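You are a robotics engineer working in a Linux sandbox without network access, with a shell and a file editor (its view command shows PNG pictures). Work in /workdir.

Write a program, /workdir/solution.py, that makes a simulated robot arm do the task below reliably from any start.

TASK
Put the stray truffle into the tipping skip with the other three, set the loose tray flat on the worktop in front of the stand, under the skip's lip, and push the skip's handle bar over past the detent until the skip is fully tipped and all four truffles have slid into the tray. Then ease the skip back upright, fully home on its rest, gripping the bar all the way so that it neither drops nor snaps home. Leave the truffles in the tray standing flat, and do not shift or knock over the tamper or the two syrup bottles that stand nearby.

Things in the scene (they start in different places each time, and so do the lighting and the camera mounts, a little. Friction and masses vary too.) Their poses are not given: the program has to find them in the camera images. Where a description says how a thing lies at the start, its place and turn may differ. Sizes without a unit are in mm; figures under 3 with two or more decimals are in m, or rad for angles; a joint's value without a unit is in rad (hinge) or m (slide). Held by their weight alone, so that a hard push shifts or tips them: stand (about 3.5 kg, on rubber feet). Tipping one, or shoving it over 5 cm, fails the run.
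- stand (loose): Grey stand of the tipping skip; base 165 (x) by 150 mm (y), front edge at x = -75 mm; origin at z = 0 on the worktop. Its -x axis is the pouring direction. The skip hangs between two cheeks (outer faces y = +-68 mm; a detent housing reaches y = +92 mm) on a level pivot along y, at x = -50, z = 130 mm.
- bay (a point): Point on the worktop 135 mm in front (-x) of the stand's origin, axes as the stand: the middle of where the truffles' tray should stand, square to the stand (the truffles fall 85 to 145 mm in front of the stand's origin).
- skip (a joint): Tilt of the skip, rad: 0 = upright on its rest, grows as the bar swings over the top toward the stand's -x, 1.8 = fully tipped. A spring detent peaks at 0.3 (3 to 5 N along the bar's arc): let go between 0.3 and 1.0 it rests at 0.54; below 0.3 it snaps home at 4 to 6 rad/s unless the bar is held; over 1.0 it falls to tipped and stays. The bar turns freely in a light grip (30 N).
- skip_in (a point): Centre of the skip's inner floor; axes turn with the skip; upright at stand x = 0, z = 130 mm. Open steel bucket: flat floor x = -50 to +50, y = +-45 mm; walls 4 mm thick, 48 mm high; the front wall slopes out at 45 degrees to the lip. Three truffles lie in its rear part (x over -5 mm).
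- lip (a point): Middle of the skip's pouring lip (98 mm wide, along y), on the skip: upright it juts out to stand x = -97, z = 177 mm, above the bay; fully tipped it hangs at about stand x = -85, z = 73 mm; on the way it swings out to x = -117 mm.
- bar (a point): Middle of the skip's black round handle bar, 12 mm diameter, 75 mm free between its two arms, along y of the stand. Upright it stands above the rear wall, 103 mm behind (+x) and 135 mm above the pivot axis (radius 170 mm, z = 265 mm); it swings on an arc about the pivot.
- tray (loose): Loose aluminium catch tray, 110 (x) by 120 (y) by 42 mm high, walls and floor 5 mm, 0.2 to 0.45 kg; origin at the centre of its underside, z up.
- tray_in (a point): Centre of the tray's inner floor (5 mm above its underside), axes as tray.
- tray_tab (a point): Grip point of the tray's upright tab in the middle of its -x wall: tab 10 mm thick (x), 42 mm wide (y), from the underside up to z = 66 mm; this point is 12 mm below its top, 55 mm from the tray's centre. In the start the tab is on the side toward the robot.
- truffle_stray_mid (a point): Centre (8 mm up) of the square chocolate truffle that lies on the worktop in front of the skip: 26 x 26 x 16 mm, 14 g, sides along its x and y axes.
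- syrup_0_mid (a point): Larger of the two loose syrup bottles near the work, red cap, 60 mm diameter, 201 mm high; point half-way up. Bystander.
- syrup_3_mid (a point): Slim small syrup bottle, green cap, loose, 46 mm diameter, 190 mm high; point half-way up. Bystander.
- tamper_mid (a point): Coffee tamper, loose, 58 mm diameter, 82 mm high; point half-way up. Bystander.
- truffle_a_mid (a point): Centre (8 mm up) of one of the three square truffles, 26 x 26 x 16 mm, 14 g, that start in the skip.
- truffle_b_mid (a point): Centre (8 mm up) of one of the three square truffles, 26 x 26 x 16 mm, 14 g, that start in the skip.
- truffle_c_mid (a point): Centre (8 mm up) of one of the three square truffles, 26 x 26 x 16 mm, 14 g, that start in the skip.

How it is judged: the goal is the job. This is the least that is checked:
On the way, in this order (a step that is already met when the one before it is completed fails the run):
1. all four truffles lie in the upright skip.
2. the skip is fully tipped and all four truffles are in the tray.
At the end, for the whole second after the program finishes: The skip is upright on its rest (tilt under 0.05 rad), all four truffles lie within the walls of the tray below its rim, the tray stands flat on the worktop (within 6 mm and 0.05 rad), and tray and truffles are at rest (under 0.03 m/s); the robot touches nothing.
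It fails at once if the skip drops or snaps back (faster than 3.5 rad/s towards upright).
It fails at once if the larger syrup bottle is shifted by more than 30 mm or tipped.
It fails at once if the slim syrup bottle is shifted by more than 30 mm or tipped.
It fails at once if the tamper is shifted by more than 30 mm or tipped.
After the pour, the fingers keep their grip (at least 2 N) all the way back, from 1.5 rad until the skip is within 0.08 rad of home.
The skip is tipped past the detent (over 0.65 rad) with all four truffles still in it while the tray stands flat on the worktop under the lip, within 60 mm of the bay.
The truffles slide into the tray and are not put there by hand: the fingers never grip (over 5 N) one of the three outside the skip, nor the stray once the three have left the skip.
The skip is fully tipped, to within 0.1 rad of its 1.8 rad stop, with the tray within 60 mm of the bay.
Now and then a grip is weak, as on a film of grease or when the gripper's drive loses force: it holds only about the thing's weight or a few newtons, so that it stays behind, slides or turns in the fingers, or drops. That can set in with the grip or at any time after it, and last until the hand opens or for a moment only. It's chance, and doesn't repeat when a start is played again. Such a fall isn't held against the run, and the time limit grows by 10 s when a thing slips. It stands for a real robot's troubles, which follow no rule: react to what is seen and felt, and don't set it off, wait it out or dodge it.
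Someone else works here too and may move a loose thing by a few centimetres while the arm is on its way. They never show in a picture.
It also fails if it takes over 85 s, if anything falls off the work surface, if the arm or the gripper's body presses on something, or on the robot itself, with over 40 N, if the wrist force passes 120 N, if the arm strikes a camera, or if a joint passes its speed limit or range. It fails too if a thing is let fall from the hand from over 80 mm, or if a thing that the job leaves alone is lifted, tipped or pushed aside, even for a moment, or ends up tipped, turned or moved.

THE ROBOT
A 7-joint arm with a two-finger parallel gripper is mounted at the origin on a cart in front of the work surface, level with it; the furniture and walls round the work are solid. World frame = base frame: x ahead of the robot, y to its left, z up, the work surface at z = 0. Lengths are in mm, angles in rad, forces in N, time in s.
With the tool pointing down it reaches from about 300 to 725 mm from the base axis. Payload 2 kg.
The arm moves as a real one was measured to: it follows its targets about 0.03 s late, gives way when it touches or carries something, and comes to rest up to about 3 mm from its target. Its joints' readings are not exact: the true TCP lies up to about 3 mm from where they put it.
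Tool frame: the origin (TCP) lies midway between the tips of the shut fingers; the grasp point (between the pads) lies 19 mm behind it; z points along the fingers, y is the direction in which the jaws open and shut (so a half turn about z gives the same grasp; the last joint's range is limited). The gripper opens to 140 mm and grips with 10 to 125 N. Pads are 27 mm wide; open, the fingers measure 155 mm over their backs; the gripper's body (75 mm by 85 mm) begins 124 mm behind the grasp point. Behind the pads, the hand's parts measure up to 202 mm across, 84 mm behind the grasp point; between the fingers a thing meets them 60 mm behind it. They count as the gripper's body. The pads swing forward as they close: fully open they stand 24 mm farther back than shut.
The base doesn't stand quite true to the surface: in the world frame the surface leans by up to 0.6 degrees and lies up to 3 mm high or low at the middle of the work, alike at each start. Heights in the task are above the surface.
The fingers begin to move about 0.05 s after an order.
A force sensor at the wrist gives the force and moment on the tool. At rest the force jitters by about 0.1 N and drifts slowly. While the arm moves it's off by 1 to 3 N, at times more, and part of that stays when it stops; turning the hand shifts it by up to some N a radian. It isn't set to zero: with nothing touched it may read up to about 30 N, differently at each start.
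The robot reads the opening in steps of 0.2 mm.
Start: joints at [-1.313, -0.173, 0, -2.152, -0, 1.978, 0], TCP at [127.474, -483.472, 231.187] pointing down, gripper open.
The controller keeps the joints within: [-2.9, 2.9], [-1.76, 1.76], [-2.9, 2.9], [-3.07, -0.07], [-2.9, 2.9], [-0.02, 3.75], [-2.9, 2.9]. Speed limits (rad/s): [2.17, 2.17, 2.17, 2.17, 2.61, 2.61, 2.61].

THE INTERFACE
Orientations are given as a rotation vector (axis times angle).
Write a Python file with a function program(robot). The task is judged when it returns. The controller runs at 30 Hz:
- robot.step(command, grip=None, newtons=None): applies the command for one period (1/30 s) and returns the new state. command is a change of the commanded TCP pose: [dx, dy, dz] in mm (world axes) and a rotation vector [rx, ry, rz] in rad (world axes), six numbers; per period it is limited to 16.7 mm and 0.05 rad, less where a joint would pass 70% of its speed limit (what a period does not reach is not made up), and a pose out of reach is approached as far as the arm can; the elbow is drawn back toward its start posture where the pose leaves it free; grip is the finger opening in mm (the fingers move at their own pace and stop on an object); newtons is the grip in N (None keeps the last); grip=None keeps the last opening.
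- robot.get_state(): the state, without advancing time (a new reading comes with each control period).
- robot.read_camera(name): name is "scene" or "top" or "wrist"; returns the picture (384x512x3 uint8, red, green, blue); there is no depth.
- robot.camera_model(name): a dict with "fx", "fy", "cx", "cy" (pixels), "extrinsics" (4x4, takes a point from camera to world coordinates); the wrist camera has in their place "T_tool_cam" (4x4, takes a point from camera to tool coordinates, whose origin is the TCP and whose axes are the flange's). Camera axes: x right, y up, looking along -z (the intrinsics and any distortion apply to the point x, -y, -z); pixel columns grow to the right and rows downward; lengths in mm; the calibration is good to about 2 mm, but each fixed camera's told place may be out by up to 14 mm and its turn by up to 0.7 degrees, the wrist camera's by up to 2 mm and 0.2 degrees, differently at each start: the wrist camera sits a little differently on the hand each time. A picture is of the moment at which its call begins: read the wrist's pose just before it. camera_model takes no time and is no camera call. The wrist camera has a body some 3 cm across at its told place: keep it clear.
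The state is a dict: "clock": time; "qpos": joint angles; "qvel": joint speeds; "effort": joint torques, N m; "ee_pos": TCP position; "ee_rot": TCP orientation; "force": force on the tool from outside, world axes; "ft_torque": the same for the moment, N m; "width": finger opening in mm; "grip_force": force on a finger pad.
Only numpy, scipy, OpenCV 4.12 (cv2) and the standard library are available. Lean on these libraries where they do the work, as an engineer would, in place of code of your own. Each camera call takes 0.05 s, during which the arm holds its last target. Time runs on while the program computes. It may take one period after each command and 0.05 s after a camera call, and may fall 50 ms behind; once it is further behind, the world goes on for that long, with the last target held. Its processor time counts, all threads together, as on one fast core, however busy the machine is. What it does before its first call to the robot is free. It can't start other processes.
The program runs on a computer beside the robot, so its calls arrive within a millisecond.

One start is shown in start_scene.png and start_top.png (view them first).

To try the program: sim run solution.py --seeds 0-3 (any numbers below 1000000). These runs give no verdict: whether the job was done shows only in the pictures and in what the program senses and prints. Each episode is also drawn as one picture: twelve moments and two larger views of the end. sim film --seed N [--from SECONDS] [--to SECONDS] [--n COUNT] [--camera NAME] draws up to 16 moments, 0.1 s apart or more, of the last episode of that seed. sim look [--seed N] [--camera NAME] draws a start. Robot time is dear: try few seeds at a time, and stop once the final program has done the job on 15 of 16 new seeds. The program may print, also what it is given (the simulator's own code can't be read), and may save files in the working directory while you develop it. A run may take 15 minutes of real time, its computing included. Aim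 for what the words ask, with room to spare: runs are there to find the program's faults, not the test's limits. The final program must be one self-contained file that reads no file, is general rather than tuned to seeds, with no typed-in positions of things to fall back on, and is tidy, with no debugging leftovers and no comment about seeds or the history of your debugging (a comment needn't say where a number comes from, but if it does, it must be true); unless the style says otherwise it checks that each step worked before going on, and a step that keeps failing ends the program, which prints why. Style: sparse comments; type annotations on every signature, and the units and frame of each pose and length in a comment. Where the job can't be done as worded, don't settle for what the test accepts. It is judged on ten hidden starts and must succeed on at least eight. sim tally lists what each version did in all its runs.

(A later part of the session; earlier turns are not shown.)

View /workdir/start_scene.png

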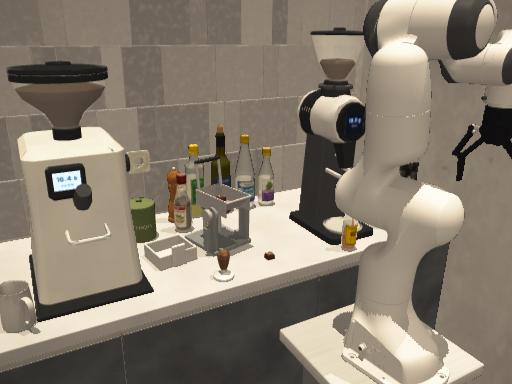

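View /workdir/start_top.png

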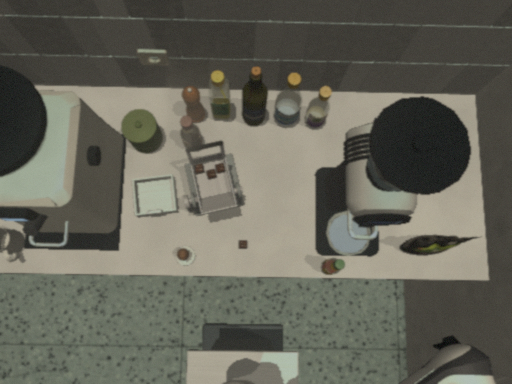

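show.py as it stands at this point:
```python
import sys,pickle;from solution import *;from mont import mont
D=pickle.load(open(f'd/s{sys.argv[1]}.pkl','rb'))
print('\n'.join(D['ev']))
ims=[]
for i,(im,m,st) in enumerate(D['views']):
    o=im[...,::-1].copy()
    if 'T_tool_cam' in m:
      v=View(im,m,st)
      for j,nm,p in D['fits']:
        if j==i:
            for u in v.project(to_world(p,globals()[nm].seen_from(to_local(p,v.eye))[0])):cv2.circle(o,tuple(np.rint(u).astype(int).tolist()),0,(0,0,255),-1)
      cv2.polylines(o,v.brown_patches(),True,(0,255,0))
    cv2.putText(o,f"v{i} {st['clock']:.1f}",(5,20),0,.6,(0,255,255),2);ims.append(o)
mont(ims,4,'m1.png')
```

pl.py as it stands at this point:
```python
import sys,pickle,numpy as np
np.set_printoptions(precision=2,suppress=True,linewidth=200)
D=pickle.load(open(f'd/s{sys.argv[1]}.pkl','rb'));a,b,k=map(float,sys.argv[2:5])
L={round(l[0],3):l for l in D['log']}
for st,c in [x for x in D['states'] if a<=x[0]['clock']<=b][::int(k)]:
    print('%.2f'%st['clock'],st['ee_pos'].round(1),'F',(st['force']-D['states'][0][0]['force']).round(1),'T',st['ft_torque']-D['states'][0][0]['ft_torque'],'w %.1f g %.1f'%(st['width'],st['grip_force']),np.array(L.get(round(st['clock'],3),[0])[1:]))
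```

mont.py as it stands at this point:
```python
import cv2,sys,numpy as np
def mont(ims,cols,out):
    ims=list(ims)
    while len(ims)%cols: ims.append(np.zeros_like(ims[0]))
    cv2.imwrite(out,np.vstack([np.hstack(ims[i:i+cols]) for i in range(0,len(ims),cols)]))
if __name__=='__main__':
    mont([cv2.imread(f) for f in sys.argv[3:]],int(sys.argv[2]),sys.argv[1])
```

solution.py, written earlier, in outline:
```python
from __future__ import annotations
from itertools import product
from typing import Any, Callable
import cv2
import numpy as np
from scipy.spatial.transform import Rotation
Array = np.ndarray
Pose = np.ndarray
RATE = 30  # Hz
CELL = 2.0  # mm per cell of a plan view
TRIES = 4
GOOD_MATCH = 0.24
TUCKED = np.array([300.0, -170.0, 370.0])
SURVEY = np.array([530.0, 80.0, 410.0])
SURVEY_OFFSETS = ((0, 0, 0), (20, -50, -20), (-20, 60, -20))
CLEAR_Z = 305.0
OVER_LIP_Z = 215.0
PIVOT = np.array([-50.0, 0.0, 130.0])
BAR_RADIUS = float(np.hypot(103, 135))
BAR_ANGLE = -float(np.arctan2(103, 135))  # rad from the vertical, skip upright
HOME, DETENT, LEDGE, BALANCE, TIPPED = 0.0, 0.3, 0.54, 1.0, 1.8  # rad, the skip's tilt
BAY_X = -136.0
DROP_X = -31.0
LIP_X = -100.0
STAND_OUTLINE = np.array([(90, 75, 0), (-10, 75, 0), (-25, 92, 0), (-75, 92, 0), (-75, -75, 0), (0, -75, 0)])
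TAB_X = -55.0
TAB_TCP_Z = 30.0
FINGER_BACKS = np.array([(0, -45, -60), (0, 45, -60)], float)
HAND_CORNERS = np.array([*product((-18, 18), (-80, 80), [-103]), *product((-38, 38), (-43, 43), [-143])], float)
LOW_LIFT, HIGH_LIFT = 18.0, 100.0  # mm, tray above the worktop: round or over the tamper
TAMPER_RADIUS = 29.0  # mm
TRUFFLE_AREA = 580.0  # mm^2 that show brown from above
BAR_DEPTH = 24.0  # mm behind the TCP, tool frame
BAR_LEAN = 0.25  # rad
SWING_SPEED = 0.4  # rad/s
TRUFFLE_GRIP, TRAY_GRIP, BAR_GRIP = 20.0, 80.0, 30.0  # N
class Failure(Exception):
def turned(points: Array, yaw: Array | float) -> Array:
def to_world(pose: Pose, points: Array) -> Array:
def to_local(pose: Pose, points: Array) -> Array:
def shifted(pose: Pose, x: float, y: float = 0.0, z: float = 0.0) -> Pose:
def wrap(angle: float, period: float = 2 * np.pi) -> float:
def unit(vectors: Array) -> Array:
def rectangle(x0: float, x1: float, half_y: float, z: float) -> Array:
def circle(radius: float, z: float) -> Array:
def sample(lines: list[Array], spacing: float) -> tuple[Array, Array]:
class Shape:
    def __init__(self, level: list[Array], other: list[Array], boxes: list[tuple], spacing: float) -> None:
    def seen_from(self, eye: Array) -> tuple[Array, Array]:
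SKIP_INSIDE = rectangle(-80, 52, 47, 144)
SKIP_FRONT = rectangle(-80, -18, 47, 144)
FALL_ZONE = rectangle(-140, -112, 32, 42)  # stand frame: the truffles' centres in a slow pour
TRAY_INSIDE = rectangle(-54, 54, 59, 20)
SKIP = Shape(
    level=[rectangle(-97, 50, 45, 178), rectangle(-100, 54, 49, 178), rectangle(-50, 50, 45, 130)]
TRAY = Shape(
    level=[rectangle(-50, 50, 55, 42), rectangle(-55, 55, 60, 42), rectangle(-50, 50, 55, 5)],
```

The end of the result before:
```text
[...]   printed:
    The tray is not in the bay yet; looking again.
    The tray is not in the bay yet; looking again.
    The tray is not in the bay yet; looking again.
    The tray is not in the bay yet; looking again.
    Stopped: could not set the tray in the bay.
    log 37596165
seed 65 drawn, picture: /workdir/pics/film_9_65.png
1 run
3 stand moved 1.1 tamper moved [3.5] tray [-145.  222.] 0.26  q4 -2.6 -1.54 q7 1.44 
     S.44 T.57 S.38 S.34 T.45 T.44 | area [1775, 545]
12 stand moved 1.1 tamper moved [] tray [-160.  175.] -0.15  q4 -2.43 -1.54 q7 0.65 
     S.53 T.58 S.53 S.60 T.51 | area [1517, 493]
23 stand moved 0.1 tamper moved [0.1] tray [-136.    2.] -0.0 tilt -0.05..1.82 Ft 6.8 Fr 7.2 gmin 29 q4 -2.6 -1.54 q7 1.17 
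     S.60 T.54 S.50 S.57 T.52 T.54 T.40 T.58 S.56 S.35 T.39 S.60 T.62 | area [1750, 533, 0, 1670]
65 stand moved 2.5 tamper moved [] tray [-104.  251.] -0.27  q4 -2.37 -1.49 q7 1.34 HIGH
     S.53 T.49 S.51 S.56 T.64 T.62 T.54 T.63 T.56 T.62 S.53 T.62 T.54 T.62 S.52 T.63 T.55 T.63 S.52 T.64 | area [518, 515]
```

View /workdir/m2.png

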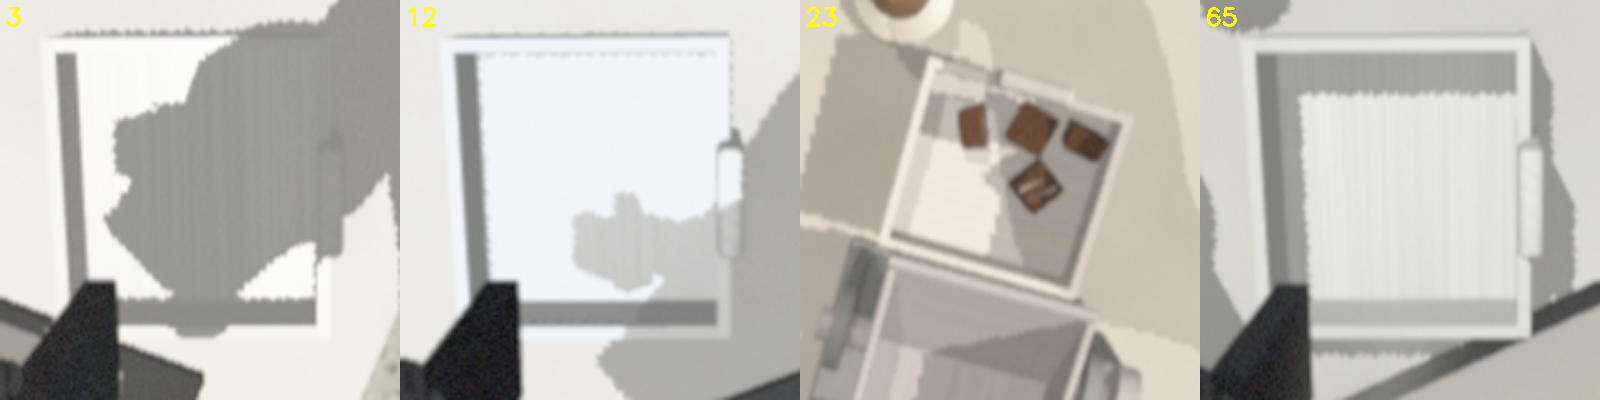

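```bash
cd /workdir; python3 show.py 12 | grep -E 'SKIP|brown'; python3 show.py 3 | grep -E 'SKIP|brown'; python3 show.py 65 | head -30; python3 pl.py 65 19 22 2
```

View /workdir/m1.png

```text
  3.8 search v0 SKIP [634.8   47.35   0.    -0.22] 0.53
  3.8 brown_things ([([465.68, 154.38,   0.  ,   0.37])], [([410.45, 116.12,   0.  ])])
  5.8 brown_things ([([466.95, 155.15,   0.  ,   0.37])], [([412.92, 115.32,   0.  ])])
  6.8 brown_things ([([467.09, 155.07,   0.  ,   0.37])], [([412.96, 115.58,   0.  ])])
 10.7 search v3 SKIP [635.49  48.45   0.    -0.23] 0.53
 15.8 search v4 SKIP [635.89  47.65   0.    -0.23] 0.60
 17.5 brown_things ([], [])
  3.8 search v0 SKIP [631.81  84.07   0.     0.13] 0.44
  3.8 brown_things ([([439.09,  32.23,   0.  ,   0.55])], [([438.89, 128.57,   0.  ])])
  5.8 brown_things ([([439.47,  32.77,   0.  ,   0.52])], [])
  6.7 brown_things ([([439.53,  32.33,   0.  ,   0.53])], [])
 10.7 search v3 SKIP [632.81  84.67   0.     0.13] 0.38
 15.7 search v4 SKIP [632.81  84.47   0.     0.12] 0.34
 17.5 brown_things ([], [([440.85, 126.36,   0.  ])])
 18.1 brown_things ([], [([441.11, 125.92,   0.  ])])
  3.8 search v0 SKIP [662.53  21.99   0.    -0.19] 0.53
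  3.8 search v0 TRAY [591.54 273.63   0.    -0.46] 0.49
  3.8 brown_things ([([488.42, 131.12,   0.  ,   1.43])], [([423.27, 192.44,   0.  ])])
  3.8 chocolate_area 518.1878632247601
  5.7 brown_things ([([490.13, 131.42,   0.  ,   1.44])], [([426.34, 191.87,   0.  ])])
  6.6 brown_things ([([490.69, 131.38,   0.  ,   1.44])], [([427.09, 191.7 ,   0.  ])])
  7.7 lower (True, ([490.32, 130.09,  -0.26]), ([-1.96, -0.38,  4.99]))
  8.3 fingers (0, 23.2, 19.8, ([0.16, 0.  , 0.68]))
  9.3 pick_stray (0.0, ([-189.4 ,   74.98,    0.  ]))
 10.6 search v3 SKIP [663.76  22.71   0.    -0.19] 0.51
 12.9 lower (True, ([633.23,  27.36, 134.97]), ([-0.66,  0.07,  3.65]))
 13.4 fingers (42, 42.1, 0.0, ([-0.  , -0.05,  0.1 ]))
 15.7 search v4 SKIP [664.36  22.31   0.    -0.2 ] 0.56
 15.7 chocolate_area 515.070285316632
 17.4 search v5 TRAY [609.72 288.63   0.    -0.45] 0.64
 17.4 brown_things ([], [])
 18.1 search v6 TRAY [610.12 288.63   0.    -0.46] 0.62
 18.1 brown_things ([], [])
 18.5 fingers (44, 44.1, 0.0, ([0.12, 0.15, 0.01]))
 19.5 search v7 TRAY [610.92 289.03   0.    -0.45] 0.54
 19.5 brown_things ([], [])
 19.5 tray_route (([558.05, 194.06,   0.  ,  -0.45]), 12.649104342748828)
 19.5 tray_route (([509.11, 146.57,   0.  ,  -0.32]), 0.0)
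 21.5 search v8 TRAY [610.12 288.63   0.    -0.46] 0.63
 21.5 brown_things ([], [])
 22.0 fingers (44, 44.1, 0.0, ([-0.13,  0.05, -0.46]))
 23.0 search v9 TRAY [611.01 289.12   0.    -0.45] 0.56
 23.0 brown_things ([], [])
 23.0 tray_route (([558.1 , 194.12,   0.  ,  -0.45]), 12.662545348102483)
 23.0 tray_route (([509.14, 146.61,   0.  ,  -0.32]), 0.0)
19.01 [559.8 311.1 140. ] F [ 0.1 -0.7 -0.8] T [-0.05  0.03  0.1 ] w 44.1 g 0.0 []
19.07 [560.  311.5 121.5] F [ 0.4 -0.9 -1.4] T [-0.06  0.02  0.11] w 44.1 g 0.0 []
19.14 [560.3 311.7 108. ] F [ 0.5 -0.7 -2.4] T [-0.05  0.01  0.09] w 44.1 g 0.0 []
19.21 [560.7 311.8 100.1] F [ 0.8 -0.5 -2. ] T [-0.06  0.01  0.11] w 44.1 g 0.0 []
19.27 [560.9 311.9  97.4] F [ 0.6 -0.5 -1.3] T [-0.04  0.03  0.11] w 44.1 g 0.0 []
19.34 [561.5 312.1  98.3] F [ 0.3 -0.4 -0.1] T [-0.04  0.04  0.12] w 44.1 g 0.0 []
19.41 [562.1 312.2  99.8] F [ 0.7 -0.3  0.5] T [-0.02 -0.02  0.12] w 44.1 g 0.0 []
19.48 [562.2 312.  100.3] F [ 0.5 -0.3  0.8] T [-0.03  0.03  0.12] w 44.1 g 0.0 []
19.67 [561.9 311.6 100.1] F [ 0.5 -0.2  0.2] T [-0.01  0.03  0.11] w 44.1 g 0.0 []
19.73 [562.  311.4 100.1] F [ 0.6 -0.3  0.4] T [-0.03  0.04  0.11] w 44.1 g 0.0 []
19.80 [561.7 311.1  99.6] F [ 0.6 -0.4  0.7] T [-0.02  0.    0.09] w 44.1 g 0.0 []
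19.87 [560.9 310.8  98. ] F [ 0.4 -0.3  0.9] T [-0.05  0.04  0.11] w 44.1 g 0.0 []
19.93 [560.6 310.8  94.2] F [ 0.6 -0.1  1.3] T [-0.03  0.04  0.12] w 44.1 g 0.0 []
20.00 [560.7 310.9  87.9] F [ 0.2 -0.   0.8] T [-0.01  0.04  0.1 ] w 44.1 g 0.0 []
20.07 [560.7 310.9  79.8] F [-0.1 -0.3  0.9] T [-0.03  0.03  0.09] w 44.1 g 0.0 []
20.13 [560.8 310.9  70.9] F [ 0.1 -0.2  0.1] T [-0.05  0.03  0.11] w 44.1 g 0.0 []
20.20 [563.5 312.4  66.5] F [-0.8 -0.7  7.3] T [ 0.37 -0.49  0.23] w 44.1 g 0.0 []
20.27 [564.5 312.9  66.5] F [-0.7 -1.1  5.3] T [ 0.2  -0.25  0.11] w 44.1 g 0.0 []
20.33 [563.3 312.3  67.4] F [ 0.6 -0.1 -1.1] T [-0.03  0.03  0.11] w 44.1 g 0.0 []
20.40 [562.4 311.6  71. ] F [ 0.1 -0.2 -3.4] T [-0.08  0.12  0.11] w 44.1 g 0.0 []
20.47 [563.9 312.1  81.9] F [ 0.6  0.1 -3.5] T [-0.02  0.    0.11] w 44.1 g 0.0 []
20.53 [565.  312.6 100.8] F [ 0.8 -1.  -2.2] T [ 0.01 -0.04  0.1 ] w 44.1 g 0.0 []
20.60 [564.4 312.4 124.4] F [ 1.  -0.1 -0.5] T [-0.    0.    0.11] w 44.1 g 0.0 []
20.67 [563.3 312.  148.7] F [0.6 0.2 0.7] T [-0.02  0.04  0.1 ] w 44.1 g 0.0 []
20.73 [562.6 311.8 170.4] F [-0.1 -0.4  1. ] T [-0.02  0.05  0.09] w 44.1 g 0.0 []
20.80 [562.3 311.7 188.3] F [0.1 0.  1.4] T [-0.01  0.04  0.11] w 44.1 g 0.0 []
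20.87 [562.4 311.7 202. ] F [ 0.6 -0.7  1.6] T [-0.02  0.04  0.1 ] w 44.1 g 0.0 []
20.93 [562.5 311.7 211.3] F [ 0.5 -0.5  1.7] T [-0.01  0.01  0.09] w 44.1 g 0.0 []
21.00 [562.5 311.7 216.2] F [ 1.  -0.4  1.8] T [-0.    0.03  0.1 ] w 44.1 g 0.0 []
21.07 [562.2 311.5 217.1] F [ 0.3 -0.5  0.7] T [-0.06  0.07  0.1 ] w 44.1 g 0.0 []
21.13 [561.7 311.2 215.9] F [ 0.3 -0.7  0.1] T [-0.03  0.06  0.1 ] w 46.3 g 0.0 []
21.20 [561.4 311.  215. ] F [ 0.5 -0.3 -0. ] T [-0.02  0.04  0.1 ] w 62.2 g 0.0 []
21.27 [561.6 311.  214.8] F [ 0.5 -0.5  0.3] T [-0.04  0.04  0.11] w 78.9 g 0.0 []
21.33 [561.9 311.1 215. ] F [ 0.5 -0.4  0.4] T [-0.03  0.04  0.11] w 95.6 g 0.0 []
21.40 [561.9 311.1 215. ] F [ 0.4 -0.4  0.2] T [-0.03  0.03  0.1 ] w 99.8 g 0.0 []
21.47 [561.9 311.1 215. ] F [ 0.4 -0.4  0.3] T [-0.02  0.03  0.1 ] w 100.1 g 0.0 []
21.53 [561.9 311.1 215. ] F [ 0.4 -0.3  0.4] T [-0.02  0.02  0.1 ] w 100.1 g 0.0 []
21.70 [561.9 311.2 215. ] F [ 0.6 -0.3  0. ] T [-0.02  0.01  0.1 ] w 97.6 g 0.0 []
21.77 [561.9 311.1 215. ] F [ 0.6 -0.3  0. ] T [-0.02  0.02  0.1 ] w 81.9 g 0.0 []
21.83 [561.9 311.1 215. ] F [ 0.6 -0.4 -0.1] T [-0.02  0.01  0.09] w 65.2 g 0.0 []
21.90 [561.9 311.1 215. ] F [ 0.4 -0.5  0.1] T [-0.02  0.02  0.11] w 48.6 g 0.0 []
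21.97 [561.9 311.1 215. ] F [ 0.6 -0.3  0.1] T [-0.01  0.02  0.11] w 44.1 g 0.0 []
```

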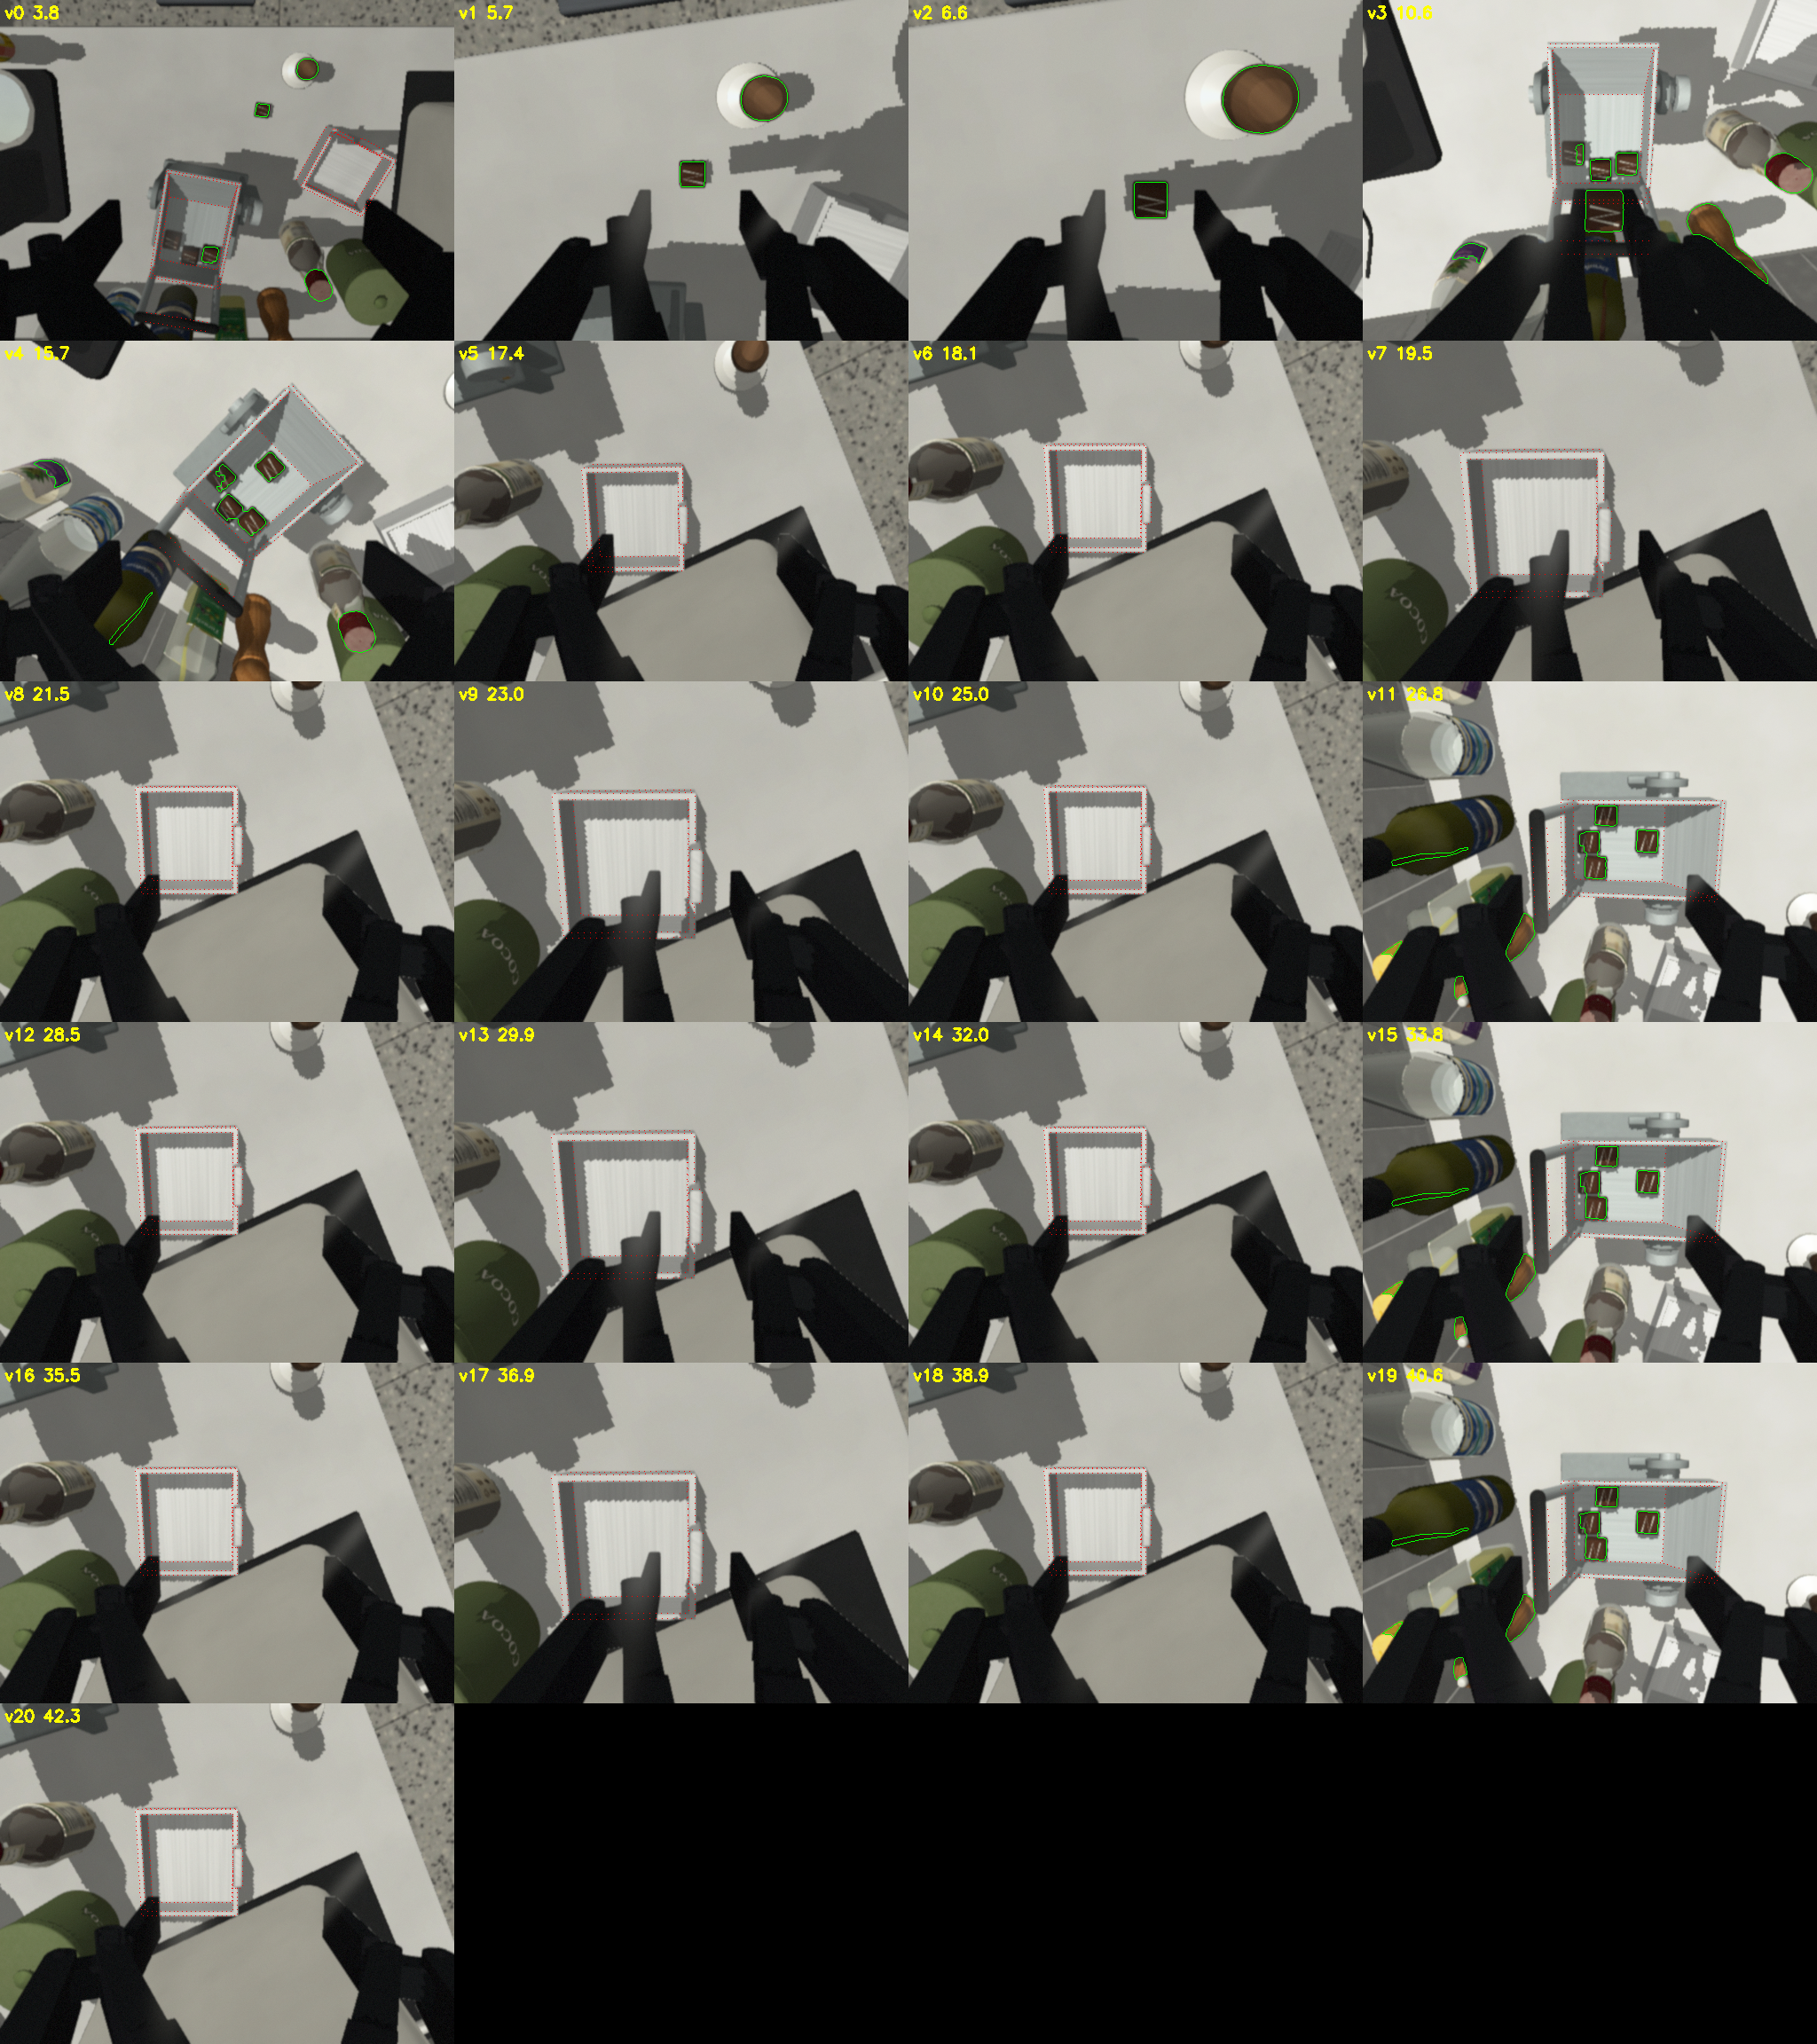

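```bash
cd /workdir; sim film --seed 65 --from 20.1 --to 20.3 --n 2 --camera scene; sim film --seed 65 --from 20.1 --to 20.3 --n 2 --camera top
cat > t5.py <<'E'
from solution import *
import pickle,glob
from mont import mont
np.set_printoptions(precision=1,suppress=True,linewidth=200)
fs=sorted(glob.glob('pics/part_65*'));cv2.imwrite('m2.png',np.vstack([cv2.imread(f) for f in fs]))
D=pickle.load(open('d/s0.pkl','rb'));im,m,st=D['views'][2]
v=View(im,m,dict(ee_pos=np.zeros(3),ee_rot=np.zeros(3)))
for r in range(218,300,8):
    u=np.where(v.grey[r,300:490]<40)[0]+300
    o=[]
    for c in(u.min(),u.max()):
        d=np.linalg.inv(v.matrix)@[c,r,1];o.append(v.eye+d*(-13.5-v.eye[0])/d[0])
    print(r,*o)
ims=[]
for sd,i in((65,0),(65,3),(3,0),(12,0),(23,0),(23,-1),(3,2),(0,0)):
    v=View(*pickle.load(open(f'd/s{sd}.pkl','rb'))['views'][i])
    red=np.log((v.image[...,0]+6)/(v.image[...,1]+6));t=np.median(red[v.grey>np.median(v.grey)]);red=cv2.GaussianBlur(red,(0,0),1.)-t
    bg=cv2.morphologyEx(v.grey,cv2.MORPH_CLOSE,np.ones((61,61)))
    o=v.image[...,::-1].astype(np.uint8).copy();o[(red>.06)]=(255,0,0);o[(red>.06)&(v.grey<.85*bg)]=(0,255,0);o[red>.1]=(0,255,255);o[red>.16]=(0,0,255);ims.append(o)
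mont(ims,4,'m1.png')
E
python3 t5.py
```

View /workdir/m2.png

View /workdir/m1.png

```text
picture: /workdir/pics/part_1_65.png
picture: /workdir/pics/part_2_65.png
Traceback (most recent call last):
  File "/workdir/t5.py", line 5, in <module>
    fs=sorted(glob.glob('pics/part_65*'));cv2.imwrite('m2.png',np.vstack([cv2.imread(f) for f in fs]))
                                                               ~~~~~~~~~^^^^^^^^^^^^^^^^^^^^^^^^^^^^^
ValueError: need at least one array to concatenate
```

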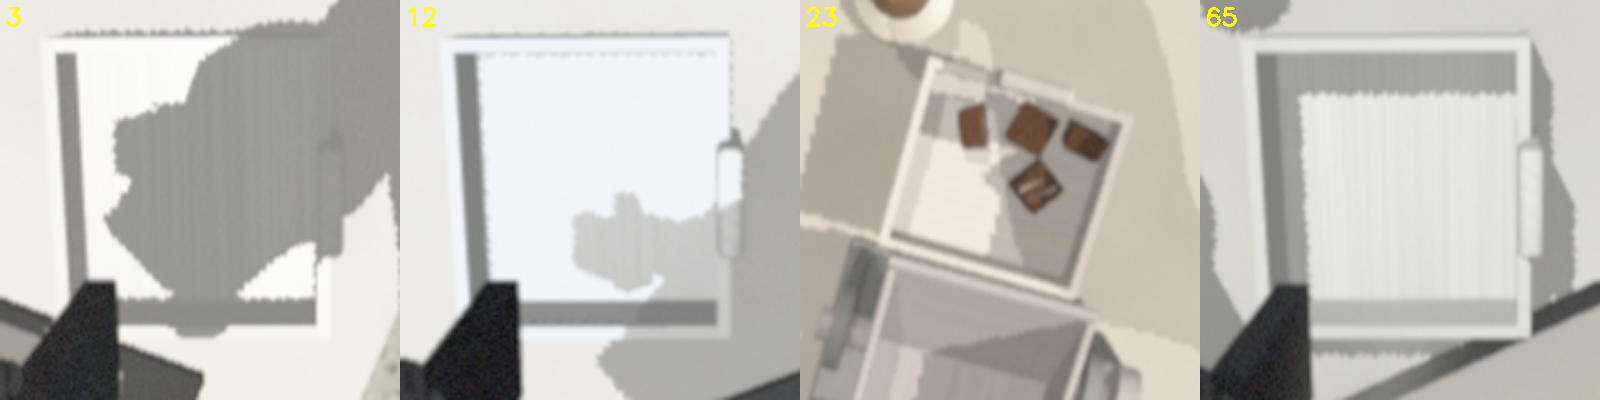

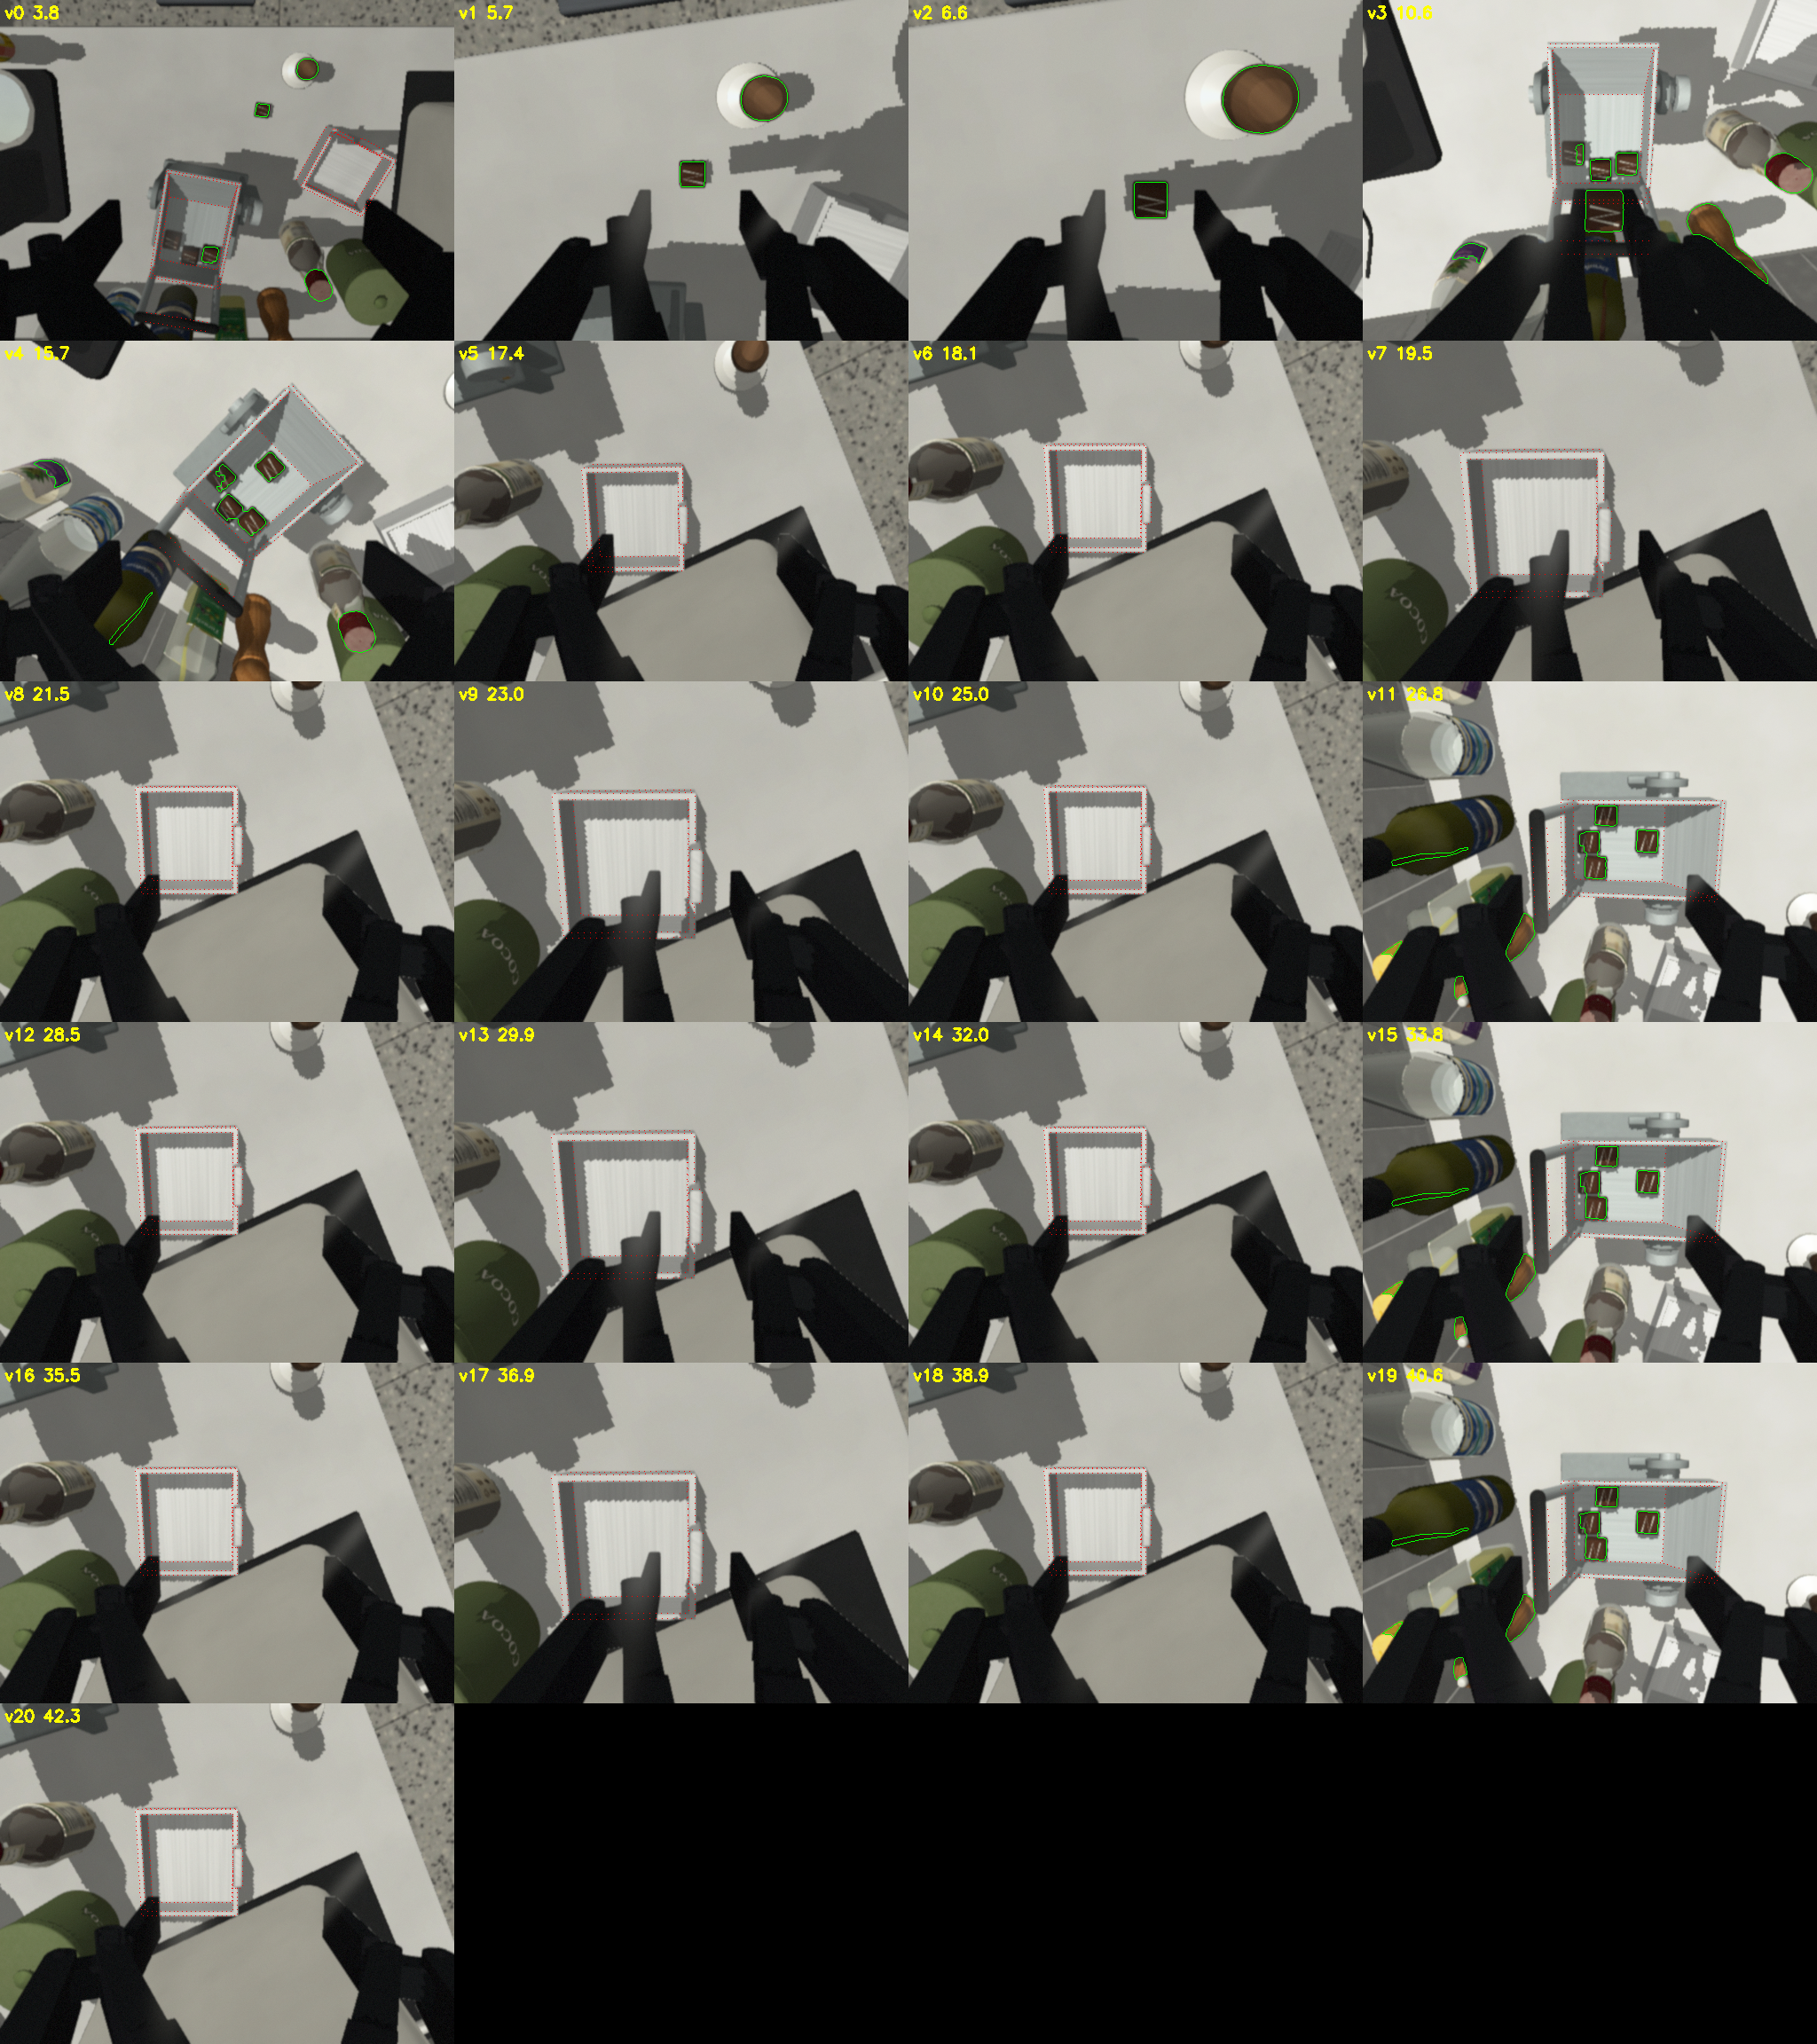

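```bash
cd /workdir; sed -i 's/part_65\*/part_*_65*/' t5.py; python3 t5.py && python3 -c "
import cv2,numpy as np
a=cv2.imread('m1.png');b=np.hstack([cv2.imread(f'pics/part_{i}_65.png') for i in(1,2)]);b=cv2.resize(b,(2048,b.shape[0]*2048//b.shape[1]));cv2.imwrite('m3.png',np.vstack([b,a]))"
```

View /workdir/m3.png

```text
218 [-13.5 -27.7 -11.9] [-13.5 -34.1 -11.9]
226 [-13.5 -25.2 -26.5] [-13.5 -33.7 -26.6]
234 [-13.5 -23.  -39.4] [-13.5 -33.9 -39.4]
242 [-13.5 -21.1 -50.7] [-13.5 -34.  -50.8]
250 [-13.5 -19.4 -60.9] [-13.5 -35.4 -60.9]
258 [-13.5 -17.5 -69.9] [-13.5 -35.8 -70. ]
266 [-13.5 -17.6 -78.1] [-13.5 -39.2 -78.2]
274 [-13.5 -17.4 -85.6] [-13.5 -57.1 -85.7]
282 [-13.5 -17.6 -92.4] [-13.5 -57.2 -92.5]
290 [-13.5 -17.4 -98.5] [-13.5 -57.3 -98.7]
298 [ -13.5  -17.5 -104.2] [ -13.5  -57.4 -104.4]
```

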